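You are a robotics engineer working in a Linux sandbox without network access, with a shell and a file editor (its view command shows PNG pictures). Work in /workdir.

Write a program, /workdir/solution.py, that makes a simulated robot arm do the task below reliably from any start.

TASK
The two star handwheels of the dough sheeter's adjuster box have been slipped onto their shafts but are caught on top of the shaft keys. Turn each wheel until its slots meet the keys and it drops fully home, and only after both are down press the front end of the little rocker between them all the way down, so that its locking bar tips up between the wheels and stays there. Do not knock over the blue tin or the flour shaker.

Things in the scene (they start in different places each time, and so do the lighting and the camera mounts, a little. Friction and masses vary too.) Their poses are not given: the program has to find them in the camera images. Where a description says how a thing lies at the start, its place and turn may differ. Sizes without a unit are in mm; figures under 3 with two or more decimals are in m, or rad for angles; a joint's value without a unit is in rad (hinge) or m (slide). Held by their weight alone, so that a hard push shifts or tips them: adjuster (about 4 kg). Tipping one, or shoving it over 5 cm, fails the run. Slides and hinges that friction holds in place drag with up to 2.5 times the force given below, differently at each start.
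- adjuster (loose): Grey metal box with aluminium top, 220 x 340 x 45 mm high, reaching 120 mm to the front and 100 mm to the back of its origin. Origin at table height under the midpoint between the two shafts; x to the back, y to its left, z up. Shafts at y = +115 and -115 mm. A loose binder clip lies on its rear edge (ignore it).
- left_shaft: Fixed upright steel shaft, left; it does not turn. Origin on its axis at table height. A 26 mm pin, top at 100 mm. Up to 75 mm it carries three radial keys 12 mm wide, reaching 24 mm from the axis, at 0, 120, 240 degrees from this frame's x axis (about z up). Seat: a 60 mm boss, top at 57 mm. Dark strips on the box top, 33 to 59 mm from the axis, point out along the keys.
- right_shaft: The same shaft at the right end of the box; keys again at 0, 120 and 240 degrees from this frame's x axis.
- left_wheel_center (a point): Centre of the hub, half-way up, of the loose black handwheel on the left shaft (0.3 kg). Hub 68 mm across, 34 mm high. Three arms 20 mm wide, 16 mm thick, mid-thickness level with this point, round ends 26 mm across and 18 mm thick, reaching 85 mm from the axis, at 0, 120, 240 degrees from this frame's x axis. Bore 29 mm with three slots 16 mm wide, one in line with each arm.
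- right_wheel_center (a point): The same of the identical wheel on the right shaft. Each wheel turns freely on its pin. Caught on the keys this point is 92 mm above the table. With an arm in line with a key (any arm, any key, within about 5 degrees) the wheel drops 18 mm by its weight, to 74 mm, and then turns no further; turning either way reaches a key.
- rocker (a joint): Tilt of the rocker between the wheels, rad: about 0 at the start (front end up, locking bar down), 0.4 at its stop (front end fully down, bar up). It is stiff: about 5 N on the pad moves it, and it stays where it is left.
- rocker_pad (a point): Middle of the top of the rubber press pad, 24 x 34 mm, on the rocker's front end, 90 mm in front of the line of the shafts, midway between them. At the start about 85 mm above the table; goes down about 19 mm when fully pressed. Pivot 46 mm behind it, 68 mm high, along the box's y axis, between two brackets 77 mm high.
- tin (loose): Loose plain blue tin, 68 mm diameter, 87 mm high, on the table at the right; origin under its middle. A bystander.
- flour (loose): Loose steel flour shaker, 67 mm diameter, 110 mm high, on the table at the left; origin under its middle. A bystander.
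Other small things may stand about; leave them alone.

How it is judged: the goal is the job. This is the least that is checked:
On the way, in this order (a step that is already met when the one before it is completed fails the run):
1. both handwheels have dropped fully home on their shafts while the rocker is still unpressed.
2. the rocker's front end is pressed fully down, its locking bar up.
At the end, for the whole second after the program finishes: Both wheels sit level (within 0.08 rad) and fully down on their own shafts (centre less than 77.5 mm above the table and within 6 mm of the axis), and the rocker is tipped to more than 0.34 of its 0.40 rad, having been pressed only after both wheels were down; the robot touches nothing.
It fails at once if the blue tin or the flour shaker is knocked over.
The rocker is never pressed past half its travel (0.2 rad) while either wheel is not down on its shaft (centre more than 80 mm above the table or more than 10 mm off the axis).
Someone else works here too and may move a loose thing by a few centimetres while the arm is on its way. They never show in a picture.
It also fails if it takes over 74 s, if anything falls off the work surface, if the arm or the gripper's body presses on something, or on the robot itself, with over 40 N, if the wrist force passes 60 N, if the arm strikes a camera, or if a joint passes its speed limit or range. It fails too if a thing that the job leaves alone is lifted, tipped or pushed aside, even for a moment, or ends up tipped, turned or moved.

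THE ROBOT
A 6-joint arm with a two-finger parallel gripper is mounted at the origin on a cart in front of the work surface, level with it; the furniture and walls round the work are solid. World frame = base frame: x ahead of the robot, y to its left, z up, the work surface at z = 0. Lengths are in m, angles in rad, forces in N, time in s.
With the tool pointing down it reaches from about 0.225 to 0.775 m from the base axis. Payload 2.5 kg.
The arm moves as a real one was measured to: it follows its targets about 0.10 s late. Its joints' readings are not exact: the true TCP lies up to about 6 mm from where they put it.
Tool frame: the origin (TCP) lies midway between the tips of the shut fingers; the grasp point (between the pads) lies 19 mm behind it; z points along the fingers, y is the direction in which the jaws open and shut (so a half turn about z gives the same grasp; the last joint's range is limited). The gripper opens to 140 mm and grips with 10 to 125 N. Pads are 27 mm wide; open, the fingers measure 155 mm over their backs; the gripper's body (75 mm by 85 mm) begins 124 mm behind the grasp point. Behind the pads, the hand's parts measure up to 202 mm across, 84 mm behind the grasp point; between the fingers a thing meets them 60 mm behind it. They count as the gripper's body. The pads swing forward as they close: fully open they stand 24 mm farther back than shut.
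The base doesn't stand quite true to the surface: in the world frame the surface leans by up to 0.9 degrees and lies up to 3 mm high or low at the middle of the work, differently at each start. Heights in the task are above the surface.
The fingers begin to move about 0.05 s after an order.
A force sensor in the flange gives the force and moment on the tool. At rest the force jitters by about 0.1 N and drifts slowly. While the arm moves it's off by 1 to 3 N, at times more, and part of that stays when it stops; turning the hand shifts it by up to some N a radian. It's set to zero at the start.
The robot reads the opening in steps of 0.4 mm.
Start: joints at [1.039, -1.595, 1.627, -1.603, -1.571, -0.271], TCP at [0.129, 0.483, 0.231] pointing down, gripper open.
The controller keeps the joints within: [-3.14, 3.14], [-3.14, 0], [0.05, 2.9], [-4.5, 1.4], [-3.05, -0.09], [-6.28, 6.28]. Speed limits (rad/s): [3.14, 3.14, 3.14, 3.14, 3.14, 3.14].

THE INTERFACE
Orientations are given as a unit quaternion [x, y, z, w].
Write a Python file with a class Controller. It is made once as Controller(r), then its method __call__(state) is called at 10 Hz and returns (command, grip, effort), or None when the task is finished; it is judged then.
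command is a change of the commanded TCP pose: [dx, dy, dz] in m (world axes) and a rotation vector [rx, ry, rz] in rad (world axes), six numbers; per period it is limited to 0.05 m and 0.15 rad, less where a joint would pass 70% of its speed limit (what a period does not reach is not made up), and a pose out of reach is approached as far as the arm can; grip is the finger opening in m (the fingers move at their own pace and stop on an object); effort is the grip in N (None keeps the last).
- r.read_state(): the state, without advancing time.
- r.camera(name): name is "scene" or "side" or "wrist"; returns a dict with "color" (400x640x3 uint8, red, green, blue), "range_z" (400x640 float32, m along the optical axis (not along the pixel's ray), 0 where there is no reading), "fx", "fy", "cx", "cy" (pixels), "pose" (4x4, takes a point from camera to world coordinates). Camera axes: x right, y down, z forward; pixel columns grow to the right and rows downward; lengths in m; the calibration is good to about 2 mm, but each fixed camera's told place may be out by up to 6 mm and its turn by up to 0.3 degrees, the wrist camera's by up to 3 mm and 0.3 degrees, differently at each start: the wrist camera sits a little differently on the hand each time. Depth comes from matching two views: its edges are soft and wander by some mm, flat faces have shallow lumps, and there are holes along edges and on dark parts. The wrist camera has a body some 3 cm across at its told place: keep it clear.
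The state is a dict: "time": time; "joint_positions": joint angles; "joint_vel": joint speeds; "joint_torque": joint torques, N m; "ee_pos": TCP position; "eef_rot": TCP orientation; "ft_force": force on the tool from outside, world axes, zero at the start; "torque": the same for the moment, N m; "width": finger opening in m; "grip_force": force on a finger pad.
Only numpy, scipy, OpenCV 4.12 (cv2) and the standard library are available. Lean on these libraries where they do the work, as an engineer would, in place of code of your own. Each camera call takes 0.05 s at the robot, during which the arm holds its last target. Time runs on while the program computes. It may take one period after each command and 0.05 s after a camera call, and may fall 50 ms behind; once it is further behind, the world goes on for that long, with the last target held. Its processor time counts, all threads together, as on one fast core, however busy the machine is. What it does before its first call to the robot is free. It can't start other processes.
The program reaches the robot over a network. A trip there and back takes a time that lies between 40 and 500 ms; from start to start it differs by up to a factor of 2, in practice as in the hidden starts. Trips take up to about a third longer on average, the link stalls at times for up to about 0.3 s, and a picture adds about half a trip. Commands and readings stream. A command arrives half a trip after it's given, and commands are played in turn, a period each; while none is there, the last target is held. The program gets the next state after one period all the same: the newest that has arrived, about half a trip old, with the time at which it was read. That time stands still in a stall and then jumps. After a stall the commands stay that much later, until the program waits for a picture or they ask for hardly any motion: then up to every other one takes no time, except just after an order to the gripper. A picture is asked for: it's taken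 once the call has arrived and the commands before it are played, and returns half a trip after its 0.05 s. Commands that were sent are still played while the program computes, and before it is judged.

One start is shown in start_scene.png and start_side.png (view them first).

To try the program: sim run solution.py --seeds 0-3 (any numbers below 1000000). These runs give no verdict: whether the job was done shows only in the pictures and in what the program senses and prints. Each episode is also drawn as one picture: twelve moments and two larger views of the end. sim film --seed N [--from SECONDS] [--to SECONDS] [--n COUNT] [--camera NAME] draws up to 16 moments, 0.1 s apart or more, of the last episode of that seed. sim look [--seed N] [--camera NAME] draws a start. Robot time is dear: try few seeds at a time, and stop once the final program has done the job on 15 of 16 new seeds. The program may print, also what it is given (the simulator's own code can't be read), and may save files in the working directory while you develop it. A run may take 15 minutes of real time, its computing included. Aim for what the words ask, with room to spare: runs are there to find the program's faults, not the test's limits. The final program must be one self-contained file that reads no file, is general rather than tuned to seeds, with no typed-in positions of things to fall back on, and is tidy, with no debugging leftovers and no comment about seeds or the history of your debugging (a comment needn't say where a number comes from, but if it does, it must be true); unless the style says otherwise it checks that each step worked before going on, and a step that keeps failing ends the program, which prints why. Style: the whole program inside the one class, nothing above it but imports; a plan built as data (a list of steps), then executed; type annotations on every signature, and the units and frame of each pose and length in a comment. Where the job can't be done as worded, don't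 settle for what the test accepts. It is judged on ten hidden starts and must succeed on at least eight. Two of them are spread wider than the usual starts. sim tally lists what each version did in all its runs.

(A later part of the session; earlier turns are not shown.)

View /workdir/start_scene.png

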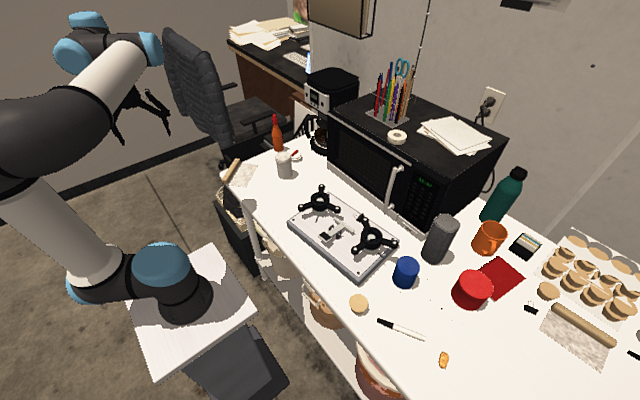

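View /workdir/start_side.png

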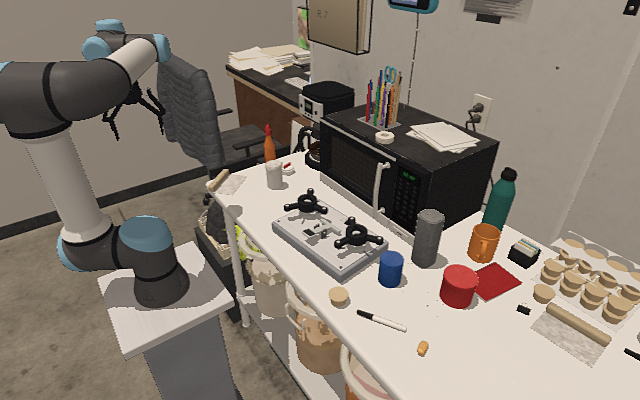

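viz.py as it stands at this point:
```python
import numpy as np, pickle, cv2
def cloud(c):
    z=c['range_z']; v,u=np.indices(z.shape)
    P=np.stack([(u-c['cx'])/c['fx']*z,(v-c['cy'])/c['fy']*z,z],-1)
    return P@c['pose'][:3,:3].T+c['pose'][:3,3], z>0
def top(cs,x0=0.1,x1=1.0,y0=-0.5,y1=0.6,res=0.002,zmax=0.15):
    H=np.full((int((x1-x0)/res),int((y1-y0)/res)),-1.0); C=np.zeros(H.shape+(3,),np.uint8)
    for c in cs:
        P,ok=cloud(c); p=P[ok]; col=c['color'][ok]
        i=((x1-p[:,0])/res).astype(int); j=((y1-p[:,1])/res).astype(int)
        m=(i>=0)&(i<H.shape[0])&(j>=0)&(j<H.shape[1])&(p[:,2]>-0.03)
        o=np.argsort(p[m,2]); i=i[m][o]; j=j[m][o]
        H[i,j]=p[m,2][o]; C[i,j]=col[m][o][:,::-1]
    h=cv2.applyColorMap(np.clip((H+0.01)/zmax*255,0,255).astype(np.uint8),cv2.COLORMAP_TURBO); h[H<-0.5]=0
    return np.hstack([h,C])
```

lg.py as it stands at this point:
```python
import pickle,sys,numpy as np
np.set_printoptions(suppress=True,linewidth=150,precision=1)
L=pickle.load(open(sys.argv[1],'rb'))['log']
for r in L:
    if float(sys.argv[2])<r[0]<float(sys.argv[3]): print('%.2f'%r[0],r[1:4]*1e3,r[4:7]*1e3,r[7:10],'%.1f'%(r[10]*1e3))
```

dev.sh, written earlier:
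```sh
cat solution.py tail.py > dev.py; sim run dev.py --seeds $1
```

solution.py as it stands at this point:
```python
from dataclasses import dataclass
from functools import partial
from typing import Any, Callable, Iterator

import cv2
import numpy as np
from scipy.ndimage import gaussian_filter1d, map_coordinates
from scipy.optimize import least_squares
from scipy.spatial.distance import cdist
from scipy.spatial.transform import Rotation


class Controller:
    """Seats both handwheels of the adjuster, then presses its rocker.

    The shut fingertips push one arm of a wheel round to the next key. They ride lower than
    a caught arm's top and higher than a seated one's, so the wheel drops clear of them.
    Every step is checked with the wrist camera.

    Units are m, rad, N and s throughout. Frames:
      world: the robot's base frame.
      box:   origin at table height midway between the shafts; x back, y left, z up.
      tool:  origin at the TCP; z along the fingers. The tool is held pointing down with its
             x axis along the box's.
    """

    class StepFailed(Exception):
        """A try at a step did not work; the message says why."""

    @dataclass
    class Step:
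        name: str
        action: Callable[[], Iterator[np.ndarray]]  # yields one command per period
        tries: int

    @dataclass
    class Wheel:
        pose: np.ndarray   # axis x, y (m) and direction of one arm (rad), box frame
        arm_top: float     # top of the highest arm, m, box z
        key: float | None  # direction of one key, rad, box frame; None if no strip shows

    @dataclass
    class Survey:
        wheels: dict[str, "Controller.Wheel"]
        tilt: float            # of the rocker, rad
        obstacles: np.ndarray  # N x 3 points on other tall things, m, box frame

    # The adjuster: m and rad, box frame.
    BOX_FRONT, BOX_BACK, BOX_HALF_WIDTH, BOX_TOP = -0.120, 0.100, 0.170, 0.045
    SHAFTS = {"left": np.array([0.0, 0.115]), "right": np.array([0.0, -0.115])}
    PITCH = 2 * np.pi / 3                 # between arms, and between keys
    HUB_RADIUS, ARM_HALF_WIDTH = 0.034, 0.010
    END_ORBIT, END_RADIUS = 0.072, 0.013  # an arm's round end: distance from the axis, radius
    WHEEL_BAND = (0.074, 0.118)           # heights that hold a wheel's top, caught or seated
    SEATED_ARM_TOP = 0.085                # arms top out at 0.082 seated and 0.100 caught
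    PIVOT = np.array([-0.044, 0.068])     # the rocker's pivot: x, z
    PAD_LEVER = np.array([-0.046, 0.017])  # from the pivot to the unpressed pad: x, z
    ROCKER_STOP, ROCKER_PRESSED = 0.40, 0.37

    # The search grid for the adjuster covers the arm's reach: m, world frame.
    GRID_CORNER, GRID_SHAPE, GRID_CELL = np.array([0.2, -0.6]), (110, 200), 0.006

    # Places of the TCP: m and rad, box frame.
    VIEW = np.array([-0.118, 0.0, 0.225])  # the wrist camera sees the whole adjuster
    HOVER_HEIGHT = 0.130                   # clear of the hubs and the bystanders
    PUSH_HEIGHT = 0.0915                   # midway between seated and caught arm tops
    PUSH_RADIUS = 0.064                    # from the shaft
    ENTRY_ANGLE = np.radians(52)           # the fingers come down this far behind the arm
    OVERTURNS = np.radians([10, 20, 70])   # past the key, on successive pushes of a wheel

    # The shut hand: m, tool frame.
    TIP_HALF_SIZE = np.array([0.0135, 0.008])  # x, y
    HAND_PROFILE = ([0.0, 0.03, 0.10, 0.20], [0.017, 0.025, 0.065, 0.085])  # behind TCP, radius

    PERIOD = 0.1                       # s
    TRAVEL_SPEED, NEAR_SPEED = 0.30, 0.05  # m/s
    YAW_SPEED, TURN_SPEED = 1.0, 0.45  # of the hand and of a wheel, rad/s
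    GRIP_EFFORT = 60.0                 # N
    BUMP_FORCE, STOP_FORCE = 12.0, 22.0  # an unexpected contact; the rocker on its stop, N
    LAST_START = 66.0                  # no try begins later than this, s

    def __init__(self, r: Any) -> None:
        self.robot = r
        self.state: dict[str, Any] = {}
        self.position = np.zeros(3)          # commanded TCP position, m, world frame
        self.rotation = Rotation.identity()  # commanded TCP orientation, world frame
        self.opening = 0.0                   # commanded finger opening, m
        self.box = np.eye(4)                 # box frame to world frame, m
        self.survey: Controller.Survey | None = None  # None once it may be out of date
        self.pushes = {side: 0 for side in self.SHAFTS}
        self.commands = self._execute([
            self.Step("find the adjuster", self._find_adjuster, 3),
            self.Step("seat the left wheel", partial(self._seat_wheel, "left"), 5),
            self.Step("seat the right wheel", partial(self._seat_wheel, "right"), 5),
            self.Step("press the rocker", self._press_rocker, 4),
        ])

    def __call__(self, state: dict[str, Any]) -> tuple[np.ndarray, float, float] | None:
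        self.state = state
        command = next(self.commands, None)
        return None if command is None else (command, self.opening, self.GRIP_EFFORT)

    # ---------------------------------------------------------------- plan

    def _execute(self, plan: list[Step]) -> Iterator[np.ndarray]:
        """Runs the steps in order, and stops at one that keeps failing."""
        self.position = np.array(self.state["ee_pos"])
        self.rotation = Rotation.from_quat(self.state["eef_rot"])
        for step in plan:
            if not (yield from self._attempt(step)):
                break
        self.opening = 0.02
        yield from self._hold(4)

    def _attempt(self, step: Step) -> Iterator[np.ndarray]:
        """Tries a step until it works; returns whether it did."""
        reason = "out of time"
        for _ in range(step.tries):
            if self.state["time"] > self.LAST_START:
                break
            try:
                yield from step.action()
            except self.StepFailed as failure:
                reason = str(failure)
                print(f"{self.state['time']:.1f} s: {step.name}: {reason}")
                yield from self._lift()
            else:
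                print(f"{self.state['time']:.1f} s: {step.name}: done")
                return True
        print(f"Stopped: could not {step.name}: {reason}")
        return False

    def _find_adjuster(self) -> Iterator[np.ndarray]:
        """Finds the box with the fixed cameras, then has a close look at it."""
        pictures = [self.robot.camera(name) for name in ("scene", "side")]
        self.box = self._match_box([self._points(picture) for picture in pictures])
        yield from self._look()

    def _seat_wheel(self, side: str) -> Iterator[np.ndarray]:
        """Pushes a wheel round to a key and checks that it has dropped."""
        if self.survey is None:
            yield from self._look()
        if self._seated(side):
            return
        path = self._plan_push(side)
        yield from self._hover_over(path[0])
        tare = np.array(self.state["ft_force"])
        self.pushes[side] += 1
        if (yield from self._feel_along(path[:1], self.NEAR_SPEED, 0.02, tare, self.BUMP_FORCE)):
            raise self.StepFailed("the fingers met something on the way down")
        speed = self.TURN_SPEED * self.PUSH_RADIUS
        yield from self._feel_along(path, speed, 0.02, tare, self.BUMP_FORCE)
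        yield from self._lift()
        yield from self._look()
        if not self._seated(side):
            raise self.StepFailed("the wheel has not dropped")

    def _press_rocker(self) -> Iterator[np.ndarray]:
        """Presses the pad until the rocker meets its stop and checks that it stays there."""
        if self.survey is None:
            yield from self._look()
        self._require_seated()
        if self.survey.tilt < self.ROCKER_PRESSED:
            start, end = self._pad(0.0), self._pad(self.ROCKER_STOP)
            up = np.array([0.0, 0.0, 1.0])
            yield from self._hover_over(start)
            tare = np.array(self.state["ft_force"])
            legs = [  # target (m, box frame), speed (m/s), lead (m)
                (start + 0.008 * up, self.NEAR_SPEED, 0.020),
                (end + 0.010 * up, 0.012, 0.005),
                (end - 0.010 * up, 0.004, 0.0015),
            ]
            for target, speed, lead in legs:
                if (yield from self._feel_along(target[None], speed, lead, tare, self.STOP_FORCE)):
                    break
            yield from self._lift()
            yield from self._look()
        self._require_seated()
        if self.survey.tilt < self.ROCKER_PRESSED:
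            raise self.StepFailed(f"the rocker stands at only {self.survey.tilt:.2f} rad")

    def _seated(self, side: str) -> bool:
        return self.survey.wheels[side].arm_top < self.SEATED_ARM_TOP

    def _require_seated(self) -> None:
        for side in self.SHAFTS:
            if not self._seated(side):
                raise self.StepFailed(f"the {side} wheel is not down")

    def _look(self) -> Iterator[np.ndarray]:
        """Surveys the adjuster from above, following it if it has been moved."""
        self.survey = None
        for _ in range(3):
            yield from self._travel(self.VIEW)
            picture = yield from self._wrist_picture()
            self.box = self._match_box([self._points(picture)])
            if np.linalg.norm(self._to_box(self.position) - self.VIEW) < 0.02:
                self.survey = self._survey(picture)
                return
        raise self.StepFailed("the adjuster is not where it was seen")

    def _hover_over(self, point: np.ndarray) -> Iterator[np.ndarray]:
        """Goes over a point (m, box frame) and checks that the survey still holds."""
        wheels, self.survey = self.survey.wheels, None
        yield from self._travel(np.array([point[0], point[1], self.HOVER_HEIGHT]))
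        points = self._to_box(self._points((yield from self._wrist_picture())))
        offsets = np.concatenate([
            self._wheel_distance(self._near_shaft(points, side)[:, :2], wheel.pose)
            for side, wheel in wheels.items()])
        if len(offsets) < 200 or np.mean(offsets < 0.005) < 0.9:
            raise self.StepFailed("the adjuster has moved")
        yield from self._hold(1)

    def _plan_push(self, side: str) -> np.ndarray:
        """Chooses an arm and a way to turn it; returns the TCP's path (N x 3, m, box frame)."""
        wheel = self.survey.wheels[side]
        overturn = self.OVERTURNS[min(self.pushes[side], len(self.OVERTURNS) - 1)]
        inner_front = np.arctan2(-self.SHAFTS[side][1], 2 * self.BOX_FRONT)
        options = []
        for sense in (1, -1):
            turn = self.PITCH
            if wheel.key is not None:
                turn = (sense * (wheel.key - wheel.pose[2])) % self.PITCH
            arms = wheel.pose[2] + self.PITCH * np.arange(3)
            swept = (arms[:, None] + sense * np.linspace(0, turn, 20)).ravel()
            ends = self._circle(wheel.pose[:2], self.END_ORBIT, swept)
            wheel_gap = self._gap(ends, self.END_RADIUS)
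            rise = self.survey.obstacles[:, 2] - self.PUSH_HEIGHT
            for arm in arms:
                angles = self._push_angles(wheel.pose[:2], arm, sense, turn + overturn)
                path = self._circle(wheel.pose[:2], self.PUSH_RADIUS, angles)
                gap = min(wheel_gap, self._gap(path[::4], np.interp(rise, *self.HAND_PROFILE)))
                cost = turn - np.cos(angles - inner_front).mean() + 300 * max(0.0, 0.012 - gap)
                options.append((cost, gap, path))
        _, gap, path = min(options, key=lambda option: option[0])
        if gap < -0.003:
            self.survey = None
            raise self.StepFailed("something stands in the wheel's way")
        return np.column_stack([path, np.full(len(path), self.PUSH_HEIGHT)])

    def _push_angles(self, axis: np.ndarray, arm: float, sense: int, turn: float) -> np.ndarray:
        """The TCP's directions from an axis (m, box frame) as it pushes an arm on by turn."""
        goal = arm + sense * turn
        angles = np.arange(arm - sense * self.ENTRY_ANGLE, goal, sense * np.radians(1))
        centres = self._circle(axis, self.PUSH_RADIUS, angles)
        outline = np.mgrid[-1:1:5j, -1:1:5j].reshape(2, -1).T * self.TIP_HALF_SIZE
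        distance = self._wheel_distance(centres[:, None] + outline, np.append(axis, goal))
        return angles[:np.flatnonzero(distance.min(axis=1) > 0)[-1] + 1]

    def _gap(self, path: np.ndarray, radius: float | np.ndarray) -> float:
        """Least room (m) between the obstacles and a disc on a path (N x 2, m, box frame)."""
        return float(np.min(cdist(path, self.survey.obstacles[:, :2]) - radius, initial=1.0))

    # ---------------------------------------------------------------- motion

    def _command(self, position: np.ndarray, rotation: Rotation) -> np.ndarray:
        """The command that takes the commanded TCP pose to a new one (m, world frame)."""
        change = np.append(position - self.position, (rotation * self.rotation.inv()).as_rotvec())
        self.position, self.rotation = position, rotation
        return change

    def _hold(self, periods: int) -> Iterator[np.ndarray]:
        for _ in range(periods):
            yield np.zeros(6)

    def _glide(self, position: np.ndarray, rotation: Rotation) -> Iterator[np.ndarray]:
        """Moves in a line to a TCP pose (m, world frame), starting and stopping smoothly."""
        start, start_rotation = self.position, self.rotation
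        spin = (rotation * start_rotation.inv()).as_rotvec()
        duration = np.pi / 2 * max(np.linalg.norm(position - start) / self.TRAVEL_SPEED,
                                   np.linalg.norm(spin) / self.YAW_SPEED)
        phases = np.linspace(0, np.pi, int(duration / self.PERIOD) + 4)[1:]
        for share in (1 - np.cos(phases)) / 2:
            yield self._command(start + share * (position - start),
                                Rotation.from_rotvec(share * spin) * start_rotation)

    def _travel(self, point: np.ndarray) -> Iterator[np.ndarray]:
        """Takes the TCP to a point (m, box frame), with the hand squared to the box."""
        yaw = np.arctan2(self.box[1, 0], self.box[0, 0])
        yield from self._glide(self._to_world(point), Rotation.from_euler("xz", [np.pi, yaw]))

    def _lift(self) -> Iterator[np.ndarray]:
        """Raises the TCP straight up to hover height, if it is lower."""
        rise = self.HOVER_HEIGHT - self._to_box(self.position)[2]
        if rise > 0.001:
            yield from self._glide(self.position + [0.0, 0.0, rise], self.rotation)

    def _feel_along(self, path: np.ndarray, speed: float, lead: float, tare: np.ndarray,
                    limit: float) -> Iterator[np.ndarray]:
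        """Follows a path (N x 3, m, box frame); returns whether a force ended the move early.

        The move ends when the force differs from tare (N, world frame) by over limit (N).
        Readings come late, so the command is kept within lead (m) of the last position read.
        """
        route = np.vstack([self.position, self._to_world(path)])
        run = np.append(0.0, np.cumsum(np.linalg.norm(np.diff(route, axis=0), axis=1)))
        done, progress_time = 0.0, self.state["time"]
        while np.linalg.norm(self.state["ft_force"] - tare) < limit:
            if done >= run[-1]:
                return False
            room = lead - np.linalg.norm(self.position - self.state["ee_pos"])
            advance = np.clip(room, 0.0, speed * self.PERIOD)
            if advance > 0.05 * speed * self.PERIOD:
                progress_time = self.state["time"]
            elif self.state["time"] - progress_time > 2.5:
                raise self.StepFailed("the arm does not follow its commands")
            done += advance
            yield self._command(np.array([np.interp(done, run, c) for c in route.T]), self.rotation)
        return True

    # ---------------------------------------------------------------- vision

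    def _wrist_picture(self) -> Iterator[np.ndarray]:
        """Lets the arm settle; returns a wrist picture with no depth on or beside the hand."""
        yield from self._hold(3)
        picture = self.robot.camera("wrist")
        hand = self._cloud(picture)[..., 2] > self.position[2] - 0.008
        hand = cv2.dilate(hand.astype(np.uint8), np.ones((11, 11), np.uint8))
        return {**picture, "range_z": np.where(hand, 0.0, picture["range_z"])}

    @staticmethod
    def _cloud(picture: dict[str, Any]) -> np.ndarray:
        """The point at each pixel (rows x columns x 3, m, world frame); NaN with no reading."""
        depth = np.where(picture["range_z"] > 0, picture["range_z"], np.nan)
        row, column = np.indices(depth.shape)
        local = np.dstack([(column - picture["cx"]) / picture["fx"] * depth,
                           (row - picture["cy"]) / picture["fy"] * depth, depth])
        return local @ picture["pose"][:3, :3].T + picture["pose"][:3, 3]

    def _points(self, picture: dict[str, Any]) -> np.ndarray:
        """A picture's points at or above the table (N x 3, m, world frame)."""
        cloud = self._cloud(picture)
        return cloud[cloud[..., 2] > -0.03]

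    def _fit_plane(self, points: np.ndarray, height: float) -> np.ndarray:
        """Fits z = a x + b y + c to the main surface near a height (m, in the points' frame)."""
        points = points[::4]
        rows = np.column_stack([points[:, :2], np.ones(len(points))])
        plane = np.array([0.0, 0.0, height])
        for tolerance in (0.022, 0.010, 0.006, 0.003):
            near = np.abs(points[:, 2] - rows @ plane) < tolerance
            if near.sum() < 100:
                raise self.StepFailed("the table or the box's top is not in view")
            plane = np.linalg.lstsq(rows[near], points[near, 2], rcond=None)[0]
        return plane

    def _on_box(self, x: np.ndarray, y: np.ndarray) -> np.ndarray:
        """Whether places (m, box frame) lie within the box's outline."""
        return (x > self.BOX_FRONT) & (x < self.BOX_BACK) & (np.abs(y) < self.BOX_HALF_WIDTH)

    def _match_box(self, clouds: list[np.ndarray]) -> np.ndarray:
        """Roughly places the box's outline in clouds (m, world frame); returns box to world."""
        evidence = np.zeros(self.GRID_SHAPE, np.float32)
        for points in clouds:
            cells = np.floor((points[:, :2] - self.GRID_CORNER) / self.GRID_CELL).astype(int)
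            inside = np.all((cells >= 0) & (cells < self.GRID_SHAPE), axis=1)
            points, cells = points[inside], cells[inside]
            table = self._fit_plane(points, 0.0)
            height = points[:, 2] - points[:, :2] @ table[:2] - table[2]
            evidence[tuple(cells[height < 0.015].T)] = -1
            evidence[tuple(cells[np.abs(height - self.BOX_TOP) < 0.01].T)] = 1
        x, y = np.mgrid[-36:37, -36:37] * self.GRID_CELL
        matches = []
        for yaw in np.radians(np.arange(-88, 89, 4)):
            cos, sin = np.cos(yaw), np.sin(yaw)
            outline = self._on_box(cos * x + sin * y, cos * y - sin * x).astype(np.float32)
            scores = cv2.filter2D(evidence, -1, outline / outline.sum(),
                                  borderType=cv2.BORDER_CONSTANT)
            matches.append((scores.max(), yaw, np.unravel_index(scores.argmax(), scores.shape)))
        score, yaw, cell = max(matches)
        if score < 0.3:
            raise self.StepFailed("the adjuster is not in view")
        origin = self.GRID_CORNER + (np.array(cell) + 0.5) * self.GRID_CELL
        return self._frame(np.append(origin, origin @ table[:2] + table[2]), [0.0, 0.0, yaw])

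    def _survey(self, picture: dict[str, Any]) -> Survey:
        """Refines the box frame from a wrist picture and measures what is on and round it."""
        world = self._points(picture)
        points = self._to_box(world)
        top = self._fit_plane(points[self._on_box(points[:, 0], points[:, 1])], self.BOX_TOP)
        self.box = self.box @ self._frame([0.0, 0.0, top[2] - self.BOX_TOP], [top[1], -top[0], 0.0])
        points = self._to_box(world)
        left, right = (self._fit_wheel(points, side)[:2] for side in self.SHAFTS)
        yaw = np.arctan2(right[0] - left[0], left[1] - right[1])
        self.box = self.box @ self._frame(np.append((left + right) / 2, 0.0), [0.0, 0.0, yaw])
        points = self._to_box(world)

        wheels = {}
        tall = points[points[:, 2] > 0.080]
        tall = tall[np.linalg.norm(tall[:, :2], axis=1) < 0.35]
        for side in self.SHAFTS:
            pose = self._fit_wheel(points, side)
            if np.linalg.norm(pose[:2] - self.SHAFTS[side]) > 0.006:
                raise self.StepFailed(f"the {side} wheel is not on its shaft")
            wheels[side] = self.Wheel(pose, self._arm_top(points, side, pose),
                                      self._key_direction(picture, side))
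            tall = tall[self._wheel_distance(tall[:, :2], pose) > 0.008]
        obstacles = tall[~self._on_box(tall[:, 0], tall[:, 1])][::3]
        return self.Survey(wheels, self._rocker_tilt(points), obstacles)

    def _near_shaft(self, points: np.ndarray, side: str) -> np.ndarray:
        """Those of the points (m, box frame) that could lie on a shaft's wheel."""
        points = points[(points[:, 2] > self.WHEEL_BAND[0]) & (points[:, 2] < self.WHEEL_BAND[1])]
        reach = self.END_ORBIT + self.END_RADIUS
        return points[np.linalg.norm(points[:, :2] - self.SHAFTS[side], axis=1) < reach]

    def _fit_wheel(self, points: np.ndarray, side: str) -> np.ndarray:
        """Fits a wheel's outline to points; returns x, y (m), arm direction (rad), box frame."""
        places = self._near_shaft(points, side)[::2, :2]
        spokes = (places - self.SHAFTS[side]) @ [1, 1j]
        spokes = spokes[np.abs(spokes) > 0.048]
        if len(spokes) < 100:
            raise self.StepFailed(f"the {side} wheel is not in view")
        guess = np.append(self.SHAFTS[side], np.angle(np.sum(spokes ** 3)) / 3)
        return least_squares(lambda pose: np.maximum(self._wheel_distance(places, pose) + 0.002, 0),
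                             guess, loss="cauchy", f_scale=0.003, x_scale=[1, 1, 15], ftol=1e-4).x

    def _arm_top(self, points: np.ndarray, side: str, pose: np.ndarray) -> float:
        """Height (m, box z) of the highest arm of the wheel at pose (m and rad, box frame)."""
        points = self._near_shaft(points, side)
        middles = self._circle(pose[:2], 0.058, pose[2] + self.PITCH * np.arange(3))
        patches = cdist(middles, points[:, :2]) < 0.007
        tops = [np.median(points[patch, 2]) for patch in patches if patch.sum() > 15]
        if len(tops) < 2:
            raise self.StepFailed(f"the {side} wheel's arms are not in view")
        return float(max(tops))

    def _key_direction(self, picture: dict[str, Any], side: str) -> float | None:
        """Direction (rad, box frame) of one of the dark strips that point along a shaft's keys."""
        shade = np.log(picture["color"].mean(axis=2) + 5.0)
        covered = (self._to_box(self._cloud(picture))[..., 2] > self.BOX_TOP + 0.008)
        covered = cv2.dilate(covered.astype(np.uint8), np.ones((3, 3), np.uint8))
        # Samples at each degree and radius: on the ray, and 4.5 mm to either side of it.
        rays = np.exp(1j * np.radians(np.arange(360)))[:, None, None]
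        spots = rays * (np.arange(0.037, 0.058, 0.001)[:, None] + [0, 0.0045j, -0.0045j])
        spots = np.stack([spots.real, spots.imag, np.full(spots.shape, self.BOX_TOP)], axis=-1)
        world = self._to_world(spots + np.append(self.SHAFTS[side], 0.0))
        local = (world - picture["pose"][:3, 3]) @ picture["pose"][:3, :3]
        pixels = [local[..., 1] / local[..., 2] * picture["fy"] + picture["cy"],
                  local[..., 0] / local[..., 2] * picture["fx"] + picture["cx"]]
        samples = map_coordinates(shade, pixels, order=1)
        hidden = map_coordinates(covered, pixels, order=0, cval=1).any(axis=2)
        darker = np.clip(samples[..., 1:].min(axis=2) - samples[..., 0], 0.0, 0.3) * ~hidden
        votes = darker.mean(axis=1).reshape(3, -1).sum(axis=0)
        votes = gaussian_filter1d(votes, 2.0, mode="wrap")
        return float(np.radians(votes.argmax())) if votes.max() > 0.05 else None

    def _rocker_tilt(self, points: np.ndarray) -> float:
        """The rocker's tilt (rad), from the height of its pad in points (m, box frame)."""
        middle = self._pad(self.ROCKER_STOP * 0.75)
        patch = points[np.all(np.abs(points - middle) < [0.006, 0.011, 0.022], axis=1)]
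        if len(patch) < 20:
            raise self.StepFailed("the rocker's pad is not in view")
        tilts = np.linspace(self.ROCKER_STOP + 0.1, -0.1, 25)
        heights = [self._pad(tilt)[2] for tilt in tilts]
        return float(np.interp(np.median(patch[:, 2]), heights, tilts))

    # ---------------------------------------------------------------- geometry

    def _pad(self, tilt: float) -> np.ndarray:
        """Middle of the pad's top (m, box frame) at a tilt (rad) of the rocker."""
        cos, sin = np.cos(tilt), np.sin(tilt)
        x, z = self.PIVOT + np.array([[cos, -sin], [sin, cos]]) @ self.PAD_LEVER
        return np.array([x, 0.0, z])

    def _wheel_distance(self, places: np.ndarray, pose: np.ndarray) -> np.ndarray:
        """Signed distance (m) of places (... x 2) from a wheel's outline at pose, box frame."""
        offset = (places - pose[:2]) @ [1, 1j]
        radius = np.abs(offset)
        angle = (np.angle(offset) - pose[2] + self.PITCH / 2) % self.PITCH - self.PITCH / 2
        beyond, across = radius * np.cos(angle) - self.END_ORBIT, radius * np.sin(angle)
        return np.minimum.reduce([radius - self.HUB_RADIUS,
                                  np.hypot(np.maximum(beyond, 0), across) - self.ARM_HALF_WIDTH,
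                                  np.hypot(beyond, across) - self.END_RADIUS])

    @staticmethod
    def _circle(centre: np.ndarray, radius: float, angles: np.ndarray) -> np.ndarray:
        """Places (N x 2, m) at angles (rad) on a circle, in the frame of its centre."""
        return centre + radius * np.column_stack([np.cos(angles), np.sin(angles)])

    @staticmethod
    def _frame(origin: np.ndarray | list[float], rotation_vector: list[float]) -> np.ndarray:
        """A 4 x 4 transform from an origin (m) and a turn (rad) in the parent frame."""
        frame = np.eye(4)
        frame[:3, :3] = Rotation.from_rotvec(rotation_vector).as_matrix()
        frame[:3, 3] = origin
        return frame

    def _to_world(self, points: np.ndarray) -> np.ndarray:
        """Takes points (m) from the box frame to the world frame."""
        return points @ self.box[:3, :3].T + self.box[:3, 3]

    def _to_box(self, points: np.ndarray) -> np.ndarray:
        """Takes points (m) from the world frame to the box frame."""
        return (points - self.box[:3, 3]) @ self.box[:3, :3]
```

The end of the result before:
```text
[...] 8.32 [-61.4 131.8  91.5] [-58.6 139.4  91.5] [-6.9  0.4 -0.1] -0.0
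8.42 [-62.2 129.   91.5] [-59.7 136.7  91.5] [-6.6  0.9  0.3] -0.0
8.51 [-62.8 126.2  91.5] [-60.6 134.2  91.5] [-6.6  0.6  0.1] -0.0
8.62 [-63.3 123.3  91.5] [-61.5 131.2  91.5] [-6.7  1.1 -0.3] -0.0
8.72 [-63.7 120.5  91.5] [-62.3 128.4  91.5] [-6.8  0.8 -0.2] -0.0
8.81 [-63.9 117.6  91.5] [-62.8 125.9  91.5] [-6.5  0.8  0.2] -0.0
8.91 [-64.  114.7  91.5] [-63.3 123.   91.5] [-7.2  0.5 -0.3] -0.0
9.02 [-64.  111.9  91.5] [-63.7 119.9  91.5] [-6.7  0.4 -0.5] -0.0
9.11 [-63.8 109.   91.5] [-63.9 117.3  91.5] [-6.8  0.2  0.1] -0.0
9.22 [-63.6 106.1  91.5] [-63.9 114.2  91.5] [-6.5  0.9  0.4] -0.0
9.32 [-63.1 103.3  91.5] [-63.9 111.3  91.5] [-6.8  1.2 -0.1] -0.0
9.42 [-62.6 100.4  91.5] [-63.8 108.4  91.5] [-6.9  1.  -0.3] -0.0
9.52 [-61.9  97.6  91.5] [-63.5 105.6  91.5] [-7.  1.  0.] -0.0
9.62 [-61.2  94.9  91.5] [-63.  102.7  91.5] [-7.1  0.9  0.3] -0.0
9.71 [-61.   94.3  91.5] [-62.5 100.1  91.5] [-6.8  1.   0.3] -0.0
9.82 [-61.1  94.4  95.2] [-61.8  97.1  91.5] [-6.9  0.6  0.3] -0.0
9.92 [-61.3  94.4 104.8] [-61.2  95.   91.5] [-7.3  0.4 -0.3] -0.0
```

```bash
cd /workdir; cat > off2.py <<'E'
import pickle, numpy as np, sys, cv2
from solution import Controller
np.set_printoptions(suppress=True,linewidth=170,precision=1)
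class Rb:
    def camera(s,n): return s.p
def wp(c,p):
    c.robot.p=p; c.position=p['cmd']; g=c._wrist_picture()
    try:
        while 1: next(g)
    except StopIteration as e: return e.value
for f in sys.argv[1:]:
    d=pickle.load(open(f,'rb')); c=Controller(Rb()); print(f)
    for p in d['pics'][2:]:
        w=wp(c,p); c.box=p['box']
        if c._to_box(p['cmd'])[2]>0.2:
            c.box=c._match_box([c._points(w)]); s=c._survey(w); P=c._to_box(c._points(w))
            m=(np.abs(P[:,1])<0.005)&(P[:,0]>-0.068)&(P[:,0]<-0.012); k=np.polyfit(P[m,0],P[m,2],1)
            b=(np.abs(P[:,1])<0.035)&(np.abs(P[:,0])<0.012)&(P[:,2]>0.058)
            near=[np.sum(c._wheel_distance(s.obstacles[:,:2],v.pose)<0.02) for v in s.wheels.values()]
            print(' view tilt %.3f lever %.3f bar %.1f'%(s.tilt,np.arctan(k[0]),1e3*np.median(P[b,2])),near)
            if s.tilt>0.3: print(np.array([np.median(P[(np.abs(P[:,1])<0.008)&(np.abs(P[:,0]-x)<0.0015),2]) for x in np.arange(-0.11,0.005,0.004)])*1e3)
        else:
            P=c._to_box(c._points(w)); o=np.concatenate([c._wheel_distance(c._near_shaft(P,k)[:,:2],v.pose) for k,v in s.wheels.items()]); print(' hover',len(o),'%.3f'%np.mean(o<0.005))
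E
python3 off2.py data/r_*
```

```text
data/r_20201_1169.pkl
 view tilt -0.001 lever -0.183 bar 64.9 [np.int64(1), np.int64(0)]
 hover 19574 0.994
 view tilt -0.003 lever -0.185 bar 64.8 [np.int64(0), np.int64(2)]
 hover 15076 0.997
 view tilt -0.007 lever -0.179 bar 64.7 [np.int64(0), np.int64(0)]
 hover 20559 0.999
 view tilt 0.378 lever 0.206 bar 81.3 [np.int64(0), np.int64(0)]
[44.4 61.1 64.8 65.7 66.5 67.5 68.1 67.7 65.9 66.4 67.  67.7 68.4 69.3 69.7 71.2 71.9 73.1 74.  74.7 75.5 76.3 76.6 77.7 78.4 79.4 80.4 81.9 82.8]
data/r_20204_1167.pkl
 view tilt 0.024 lever -0.157 bar 65.5 [np.int64(1), np.int64(0)]
 hover 12140 0.984
 view tilt 0.022 lever -0.158 bar 65.6 [np.int64(202), np.int64(1)]
 hover 20014 0.998
 view tilt 0.021 lever -0.159 bar 65.5 [np.int64(195), np.int64(0)]
 hover 20772 0.994
 view tilt 0.391 lever 0.204 bar 81.0 [np.int64(200), np.int64(0)]
[43.6 58.2 64.1 65.2 65.9 66.7 67.6 67.7 65.8 66.  67.1 67.4 68.4 68.9 69.9 71.  71.9 72.8 73.7 74.  75.  76.2 76.5 77.4 78.3 79.1 80.8 81.5 82. ]
```

```bash
cd /workdir; python3 - <<'E'
s=open('solution.py').read()
def rep(a,b):
    global s
    assert s.count(a)==1,(s.count(a),a); s=s.replace(a,b)
rep("from typing import Any, Callable, Iterator","from typing import Any, Callable, Generator, Iterator")
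rep("def _attempt(self, step: Step) -> Iterator[np.ndarray]:","def _attempt(self, step: Step) -> Generator[np.ndarray, None, bool]:")
rep("limit: float) -> Iterator[np.ndarray]:","limit: float) -> Generator[np.ndarray, None, bool]:")
rep("def _wrist_picture(self) -> Iterator[np.ndarray]:","def _wrist_picture(self) -> Generator[np.ndarray, None, dict[str, Any]]:")
rep("0.40, 0.37","0.40, 0.36  # its travel; the least reading taken as pressed")
rep("12.0, 22.0","12.0, 23.0")
rep('''                reason = str(failure)
''','''                reason, self.survey = str(failure), None
''')
rep('''            self.survey = None
            raise self.StepFailed("something stands''','''            raise self.StepFailed("something stands''')
rep('''    HOVER_HEIGHT = 0.130                   # clear of the hubs and the bystanders
    PUSH_HEIGHT = 0.0915                   # midway between seated and caught arm tops
''','''    HOVER_HEIGHT = 0.130                   # clear of the hubs and the bystanders
    CREEP_HEIGHT = 0.112                   # below this the fingers feel their way down
''')
rep('''    OVERTURNS = np.radians([10, 20, 70])   # past the key, on successive pushes of a wheel
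''','''    # Successive pushes of a wheel: height (between seated and caught arm tops), turn past the key.
    PUSHES = [(0.0915, np.radians(10)), (0.089, np.radians(20)), (0.0915, np.radians(70))]
''')
rep('''        if (yield from self._feel_along(path[:1], self.NEAR_SPEED, 0.02, tare, self.BUMP_FORCE)):
            raise self.StepFailed("the fingers met something on the way down")
        speed = self.TURN_SPEED * self.PUSH_RADIUS
        yield from self._feel_along(path, speed, 0.02, tare, self.BUMP_FORCE)
''','''''')
rep('''        tare = np.array(self.state["ft_force"])
        self.pushes[side] += 1
''','''        self.pushes[side] += 1
        yield from self._feel([
            self.Leg(np.append(path[0, :2], self.CREEP_HEIGHT), self.NEAR_SPEED, lead=0.020),
            self.Leg(path[0], self.NEAR_SPEED, lead=0.002),
            self.Leg(path, self.TURN_SPEED * self.PUSH_RADIUS, lead=0.015),
        ], self.BUMP_FORCE)
''')
a=s.index("            up = np.array([0.0, 0.0, 1.0])"); b=s.index("            yield from self._lift()\n            yield from self._look()\n        self._require_seated()")
s=s[:a]+'''            # The pad swings forward as it sinks; the fingers go with it so as not to drag the box.
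            down = np.array([-0.2, 0.0, -1.0])
            yield from self._hover_over(start)
            yield from self._feel([
                self.Leg(start - 0.009 * down, self.NEAR_SPEED, lead=0.020),
                self.Leg(end - 0.010 * down, 0.012, lead=0.004),
                self.Leg(end + 0.008 * down, 0.004, lead=0.0015),
            ], self.STOP_FORCE)
'''+s[b:]
rep('''    @dataclass
    class Wheel:''','''    @dataclass
    class Leg:
        path: np.ndarray  # one TCP position or N x 3 of them, m, box frame
        speed: float      # m/s
        lead: float       # how far the command may run ahead of the last position read, m

    @dataclass
    class Wheel:''')
a=s.index("    def _feel_along("); b=s.index("    # ---------------------------------------------------------------- vision")
s=s[:a]+'''    def _feel(self, legs: list[Leg], limit: float) -> Iterator[np.ndarray]:
        """Follows the legs in turn, but stops once the force has changed by limit (N).

        Readings come late; a leg's lead bounds how far the fingers push on before they do.
        """
        tare = np.array(self.state["ft_force"])
        for leg in legs:
            route = np.vstack([self.position, self._to_world(leg.path)])
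            run = np.append(0.0, np.cumsum(np.linalg.norm(np.diff(route, axis=0), axis=1)))
            done, stride, moved_at = 0.0, leg.speed * self.PERIOD, self.state["time"]
            while done < run[-1]:
                if np.linalg.norm(self.state["ft_force"] - tare) > limit:
                    return
                room = leg.lead - np.linalg.norm(self.position - self.state["ee_pos"])
                if room > 0.0001:
                    done, moved_at = done + min(room, stride), self.state["time"]
                elif self.state["time"] - moved_at > 2.5:
                    raise self.StepFailed("the arm does not follow its commands")
                position = np.array([np.interp(done, run, axis) for axis in route.T])
                yield self._command(position, self.rotation)

'''+s[b:]
rep('''        overturn = self.OVERTURNS[min(self.pushes[side], len(self.OVERTURNS) - 1)]
''','''        height, overturn = self.PUSHES[min(self.pushes[side], len(self.PUSHES) - 1)]
        hand_radius = np.interp(self.survey.obstacles[:, 2] - height, *self.HAND_PROFILE)
''')
rep('''            rise = self.survey.obstacles[:, 2] - self.PUSH_HEIGHT
''','')
rep('''                gap = min(wheel_gap, self._gap(path[::4], np.interp(rise, *self.HAND_PROFILE)))
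                cost = turn - np.cos(angles - inner_front).mean() + 300 * max(0.0, 0.012 - gap)
                options.append((cost, gap, path))
''','''                hand_gap = self._gap(path[::4], hand_radius)
                crowding = 400 * max(0.0, 0.006 - wheel_gap) + 100 * max(0.0, 0.030 - hand_gap)
                cost = turn - np.cos(angles - inner_front).mean() + crowding
                options.append((cost, min(wheel_gap, hand_gap), path))
''')
rep("np.full(len(path), self.PUSH_HEIGHT)","np.full(len(path), height)")
rep('''        return float(np.min(cdist(path, self.survey.obstacles[:, :2]) - radius, initial=1.0))
''','''        gaps = np.sort(cdist(path, self.survey.obstacles[:, :2]).min(axis=0) - radius)
        strays = 6  # this many of the nearest points may be blur on an edge
        return float(gaps[strays]) if len(gaps) > strays else np.inf
''')
rep("pose) > 0.008]","pose) > 0.010]")
open('solution.py','w').write(s)
E
python3 -c "
from viz import *
d=pickle.load(open('data/p0_0.pkl','rb'));P,ok=cloud(d['side']);p=P[ok];m=(p[:,0]>.6)&(p[:,0]<.78)&(np.abs(p[:,1])<.1)&(p[:,2]>.2);print(np.percentile(p[m],[1,50,99],axis=0))"
sh dev.sh 3-6
```

```text
[[ 0.71770566 -0.09859908  0.20096904]
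 [ 0.73789601 -0.00801369  0.27423963]
 [ 0.77821996  0.09723508  0.30129039]]
seed 3: ran (38.8 s, 0.68 s of it while the program computed)
  peaks (forces smoothed over 0.04 s; joint_speed as a share of its limit): {'wrist_N': 24.22, 'joint_speed': 0.23}
  printed:
      survey 3.5 [504.4  94.2  -5.3] yaw -7.5 [('14', '100.3', 90), ('2', '100.2', 30)] tilt 0.038 774
    3.5 s: find the adjuster: done
      push left [ -54. -136.] 84 gap 0.217
      survey 15.3 [504.3  94.4  -5.5] yaw -7.4 [('85', '82.2', None), ('2', '100.1', 30)] tilt 0.042 810
    15.3 s: seat the left wheel: done
      push right [ 70. 136.] 68 gap 0.336
      survey 26.2 [504.5  94.4  -5.5] yaw -7.5 [('85', '82.2', None), ('34', '82.3', None)] tilt 0.039 805
    26.2 s: seat the right wheel: done
      survey 36.4 [504.4  94.5  -5.5] yaw -7.5 [('85', '82.4', None), ('34', '82.3', None)] tilt 0.383 806
    36.4 s: press the rocker: done
    data/r_20358_1280.pkl
seed 4: ran (36.48 s, 0.65 s of it while the program computed)
  peaks (forces smoothed over 0.04 s; joint_speed as a share of its limit): {'wrist_N': 26.54, 'joint_speed': 0.22}
  printed:
      survey 3.3 [507.2 111.6  -4.5] yaw -10.7 [('6', '100.4', 90), ('89', '100.3', 30)] tilt 0.015 1207
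    3.3 s: find the adjuster: done
      push left [ -62. -136.] 76 gap 0.164
      survey 13.9 [507.2 111.9  -4.6] yaw -10.7 [('86', '82.2', None), ('88', '100.2', 30)] tilt 0.014 1247
    13.9 s: seat the left wheel: done
      push right [ 156. -104.] 101 gap 0.323
      survey 25.8 [507.2 111.8  -4.6] yaw -10.7 [('86', '82.2', None), ('34', '82.2', None)] tilt 0.012 1241
    25.8 s: seat the right wheel: done
      survey 34.3 [507.1 111.8  -4.6] yaw -10.7 [('86', '82.3', None), ('35', '82.4', None)] tilt 0.390 1246
    34.3 s: press the rocker: done
    data/r_20362_1289.pkl
seed 5: ran (38.64 s, 0.65 s of it while the program computed)
  peaks (forces smoothed over 0.04 s; joint_speed as a share of its limit): {'wrist_N': 23.91, 'joint_speed': 0.24}
  printed:
      survey 3.8 [536.4  59.3  -4.6] yaw -1.8 [('62', '100.1', 91), ('67', '100.1', 29)] tilt 0.039 0
    3.8 s: find the adjuster: done
      push left [ 131. -162.] 68 gap inf
      survey 14.9 [536.5  59.2  -4.6] yaw -1.8 [('93', '82.3', None), ('67', '100.0', 29)] tilt 0.037 1
    14.9 s: seat the left wheel: done
      push right [-122.  161.] 78 gap inf
      survey 26.2 [536.6  59.5  -4.6] yaw -1.7 [('94', '82.1', None), ('26', '82.4', None)] tilt 0.035 0
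    26.2 s: seat the right wheel: done
      survey 36.4 [536.7  59.3  -4.6] yaw -1.6 [('94', '82.2', None), ('26', '82.1', None)] tilt 0.390 0
    36.4 s: press the rocker: done
    data/r_20361_1286.pkl
seed 6: ran (42.08 s, 0.68 s of it while the program computed)
  peaks (forces smoothed over 0.04 s; joint_speed as a share of its limit): {'wrist_N': 22.86, 'joint_speed': 0.23}
  printed:
      survey 3.6 [531.8  86.6  -1.9] yaw -4.0 [('33', '100.5', 90), ('80', '100.5', 29)] tilt 0.028 801
    3.6 s: find the adjuster: done
      push left [ 101. -163.] 96 gap 0.113
      survey 15.7 [531.8  86.4  -2.1] yaw -3.9 [('94', '82.6', None), ('80', '100.5', 30)] tilt 0.031 775
    15.7 s: seat the left wheel: done
      push right [-108.  163.] 90 gap 0.389
      survey 27.5 [532.   86.7  -2. ] yaw -3.8 [('94', '82.5', None), ('26', '82.5', None)] tilt 0.028 768
    27.5 s: seat the right wheel: done
    38.2 s: press the rocker: the arm does not follow its commands
      survey 39.9 [531.9  86.7  -2.1] yaw -3.9 [('94', '82.4', None), ('26', '82.5', None)] tilt 0.382 777
    39.9 s: press the rocker: done
    data/r_20371_1284.pkl
seed 3 drawn, picture: /workdir/pics/film_11_3.png
seed 4 drawn, picture: /workdir/pics/film_11_4.png
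seed 5 drawn, picture: /workdir/pics/film_11_5.png
seed 6 drawn, picture: /workdir/pics/film_11_6.png
4 run
```

```bash
cd /workdir; python3 lg.py data/r_20371_1284.pkl 29.5 37 | awk 'NR%2==0'; echo; python3 lg.py data/r_20358_1280.pkl 29 35.2 | awk 'NR%2==0'; python3 off2.py data/r_203*|grep -v '^\['
```

```text
29.65 [-89.  -0. 110.] [-89.8   0.  125.9] [ 2.7 -5.3  0.3] -0.0
29.87 [-88.5  -0.  100. ] [-89.3  -0.  115.7] [ 2.6 -5.4  0.7] -0.0
30.06 [-88.2  -0.   94. ] [-88.8   0.  106.5] [ 2.7 -5.7  0.2] -0.0
30.25 [-88.3  -0.   93.1] [-88.4  -0.   97.1] [ 2.6 -5.5  0.1] -0.0
30.47 [-88.7  -0.   90.7] [-88.2  -0.   93.9] [ 2.7 -5.5  1. ] -0.0
30.63 [-89.   -0.   88.6] [-88.4  -0.   92.6] [ 2.5 -5.8  0.5] -0.0
30.84 [-89.4   0.   86.2] [-88.8   0.   90.1] [ 3.2 -5.3  0.3] -0.0
31.07 [-89.8  -0.   83.9] [-89.2  -0.   87.7] [ 2.7 -5.4  0.7] -0.0
31.25 [-90.1  -0.   81.6] [-89.5   0.   85.6] [ 2.5 -5.4  0.5] -0.0
31.46 [-90.4  -0.   79.5] [-89.7   0.   83.5] [-0.4 -5.2  8.4] -0.0
31.66 [-90.8  -0.   77.3] [-90.2   0.   81.2] [-1.5 -5.2  8.4] 0.0
31.86 [-91.   -0.   75.7] [-90.7   0.   79. ] [-2.3 -5.2  8.6] 0.0
32.07 [-91.1   0.   75.4] [-91.1   0.   76.7] [-2.8 -5.   8.7] 0.0
32.26 [-91.2  -0.   74.6] [-91.3   0.   75.9] [-3.1 -5.6  8.7] 0.0
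32.45 [-91.4  -0.   73.8] [-91.4   0.   75.3] [-3.3 -5.3  9.1] 0.0
32.65 [-91.5  -0.   73.1] [-91.5   0.   74.6] [-4.2 -4.9 11. ] 0.0
32.86 [-91.7  -0.   72.4] [-91.6   0.   73.9] [-4.1 -4.9 12. ] 0.0
33.07 [-91.8  -0.   71.7] [-91.7   0.   73.2] [-3.8 -5.4 11.9] 0.0
33.24 [-91.9  -0.   71.2] [-91.7   0.   72.6] [-3.6 -5.2 12. ] 0.0
33.47 [-92.   -0.   70.5] [-91.8  -0.   72. ] [-3.1 -5.5 12.1] 0.0
33.66 [-92.2  -0.   69.9] [-91.9   0.   71.4] [-3.  -5.4 12.1] 0.0
33.87 [-92.3  -0.   69.3] [-92.   -0.   70.8] [-2.2 -5.7 12.2] 0.0
34.06 [-92.4  -0.   68.8] [-92.   -0.   70.2] [-1.8 -5.4 11.9] 0.0
34.24 [-92.5  -0.   68.3] [-92.1  -0.   69.7] [-1.2 -5.4 11.3] 0.0
34.47 [-92.6  -0.   67.7] [-92.1  -0.   69.1] [-0.5 -5.2 11.5] 0.0
34.66 [-92.7  -0.   67.2] [-92.2  -0.   68.7] [-0.5 -5.1 11.4] 0.0
34.86 [-92.8  -0.   66.8] [-92.2  -0.   68.1] [-0.4 -5.2 11.4] 0.0
35.07 [-92.9  -0.   66.4] [-92.3  -0.   67.7] [ 0.1 -5.6 11.2] 0.0
35.26 [-92.9  -0.   66.2] [-92.2  -0.   67.4] [-1.  -5.5 14.4] 0.0
35.46 [-92.9   0.   66. ] [-92.2  -0.   67.2] [-2.4 -5.3 18.6] 0.0
35.66 [-93.   -0.   65.9] [-92.2  -0.   67.2] [-3.2 -5.2 20.5] 0.0
35.87 [-93.   -0.   65.9] [-92.2  -0.   67.1] [-3.1 -5.3 20.8] 0.0
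36.07 [-93.   -0.   65.9] [-92.2  -0.   67.1] [-3.8 -5.2 22.4] 0.0
36.25 [-93.   -0.   65.9] [-92.2  -0.   67.1] [-3.8 -5.3 22.4] 0.0
36.40 [-93.   -0.   65.9] [-92.2  -0.   67.1] [-3.6 -5.1 22.1] 0.0
36.67 [-93.   -0.   65.9] [-92.2  -0.   67.1] [-3.9 -5.2 22.4] 0.0
36.87 [-93.   -0.   65.9] [-92.2  -0.   67.1] [-3.8 -5.2 22.1] 0.0

29.09 [-88.6  -0.   91.6] [-88.3  -0.   94.6] [ 0.2 -2.5 -0.1] 0.0
29.30 [-88.9   0.   89.3] [-88.3   0.   93.1] [ 0.  -2.2  0.5] 0.0
29.51 [-89.3  -0.   86.9] [-88.7  -0.   90.7] [ 0.3 -2.3  0.2] 0.0
29.68 [-89.6   0.   84.7] [-89.   -0.   88.6] [ 0.6 -2.2  0.2] 0.0
29.90 [-90.    0.   82.3] [-89.4  -0.   86.1] [ 0.6 -2.6  0.3] 0.0
30.11 [-90.3   0.   79.9] [-89.8   0.   83.7] [ 0.5 -2.4  0.5] 0.0
30.31 [-90.7   0.   77.7] [-90.1   0.   81.5] [-1.9 -2.7  4.5] 0.0
30.51 [-91.    0.   75.7] [-90.6  -0.   79.2] [-3.  -2.3  4.3] 0.0
30.71 [-91.    0.   75.5] [-91.   0.  77.] [-3.2 -2.2  4.9] 0.0
30.89 [-91.2   0.   74.7] [-91.2   0.   75.8] [-3.4 -2.1  4.9] 0.0
31.10 [-91.4   0.   73.9] [-91.3   0.   75.3] [-3.8 -2.2  4.8] 0.0
31.31 [-91.5   0.   73.1] [-91.5   0.   74.5] [-4.4 -2.   6.4] 0.0
31.51 [-91.7   0.   72.4] [-91.6   0.   73.8] [-4.4 -2.1  6.7] -0.0
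31.71 [-91.8   0.   71.6] [-91.7   0.   73.1] [-4.3 -2.4  6.8] -0.0
31.91 [-92.    0.   70.8] [-91.8   0.   72.3] [-3.7 -2.3  6.3] -0.0
32.11 [-92.1   0.   70.1] [-91.9   0.   71.6] [-3.2 -2.4  6.7] -0.0
32.27 [-92.2   0.   69.4] [-92.   -0.   70.9] [-3.3 -2.3  6.4] -0.0
32.51 [-92.4   0.   68.7] [-92.1   0.   70.1] [-3.2 -2.5  6.3] -0.0
32.69 [-92.5   0.   68.1] [-92.2  -0.   69.5] [-2.4 -2.6  6.4] -0.0
32.89 [-92.7   0.   67.3] [-92.3  -0.   68.8] [-1.9 -2.6  6.2] -0.0
33.11 [-92.8  -0.   66.7] [-92.3  -0.   68.1] [-1.4 -2.3  6.6] -0.0
33.31 [-92.9   0.   66.1] [-92.4  -0.   67.5] [-1.  -2.4  6.2] -0.0
33.51 [-93.    0.   65.5] [-92.4  -0.   66.9] [-0.9 -2.7  6.3] -0.0
33.71 [-93.1   0.   65.2] [-92.4  -0.   66.5] [-2.2 -2.2 11.5] -0.0
33.88 [-93.1   0.   65.1] [-92.4  -0.   66.3] [-4.2 -2.5 16.3] 0.0
34.11 [-93.2   0.   64.9] [-92.3   0.   66.1] [-5.5 -2.6 20.1] 0.0
34.30 [-93.2   0.   64.9] [-92.3   0.   66.1] [-5.9 -2.6 21.7] 0.0
34.51 [-93.2   0.   64.8] [-92.3   0.   66. ] [-6.3 -2.4 22. ] 0.0
34.71 [-93.2   0.1  69.2] [-92.3   0.   66. ] [-6.4 -2.4 23. ] 0.0
34.90 [-93.    0.4  97.4] [-92.3   0.   66. ] [-5.5 -2.5 21.1] 0.0
35.11 [-92.9   0.8 125.6] [-93.3   0.1  76.8] [ 0.6 -2.4 -1.5] -0.0
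data/r_20358_1280.pkl
 view tilt 0.038 lever -0.144 bar 66.4 [np.int64(0), np.int64(0)]
 hover 13189 0.989
 view tilt 0.042 lever -0.148 bar 66.4 [np.int64(0), np.int64(0)]
 hover 14970 0.995
 view tilt 0.039 lever -0.149 bar 66.3 [np.int64(0), np.int64(0)]
 hover 21052 0.999
 view tilt 0.383 lever 0.199 bar 81.3 [np.int64(0), np.int64(0)]
data/r_20361_1286.pkl
 view tilt 0.039 lever -0.153 bar 66.1 [np.int64(0), np.int64(0)]
 hover 13065 0.995
 view tilt 0.037 lever -0.149 bar 66.1 [np.int64(0), np.int64(1)]
 hover 14422 0.998
 view tilt 0.035 lever -0.147 bar 66.1 [np.int64(0), np.int64(0)]
 hover 20471 0.999
 view tilt 0.390 lever 0.195 bar 81.2 [np.int64(0), np.int64(0)]
data/r_20362_1289.pkl
 view tilt 0.015 lever -0.171 bar 65.4 [np.int64(0), np.int64(0)]
 hover 15616 0.992
 view tilt 0.014 lever -0.164 bar 65.3 [np.int64(0), np.int64(0)]
 hover 20085 0.998
 view tilt 0.012 lever -0.163 bar 65.2 [np.int64(0), np.int64(0)]
 hover 20981 0.999
 view tilt 0.390 lever 0.194 bar 81.5 [np.int64(0), np.int64(0)]
data/r_20371_1284.pkl
 view tilt 0.028 lever -0.149 bar 66.3 [np.int64(1), np.int64(0)]
 hover 10414 0.988
 view tilt 0.031 lever -0.152 bar 66.1 [np.int64(0), np.int64(1)]
 hover 13545 0.995
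 view tilt 0.028 lever -0.149 bar 66.1 [np.int64(0), np.int64(0)]
 hover 20502 0.998
 view tilt 0.382 lever 0.198 bar 81.5 [np.int64(0), np.int64(0)]
```

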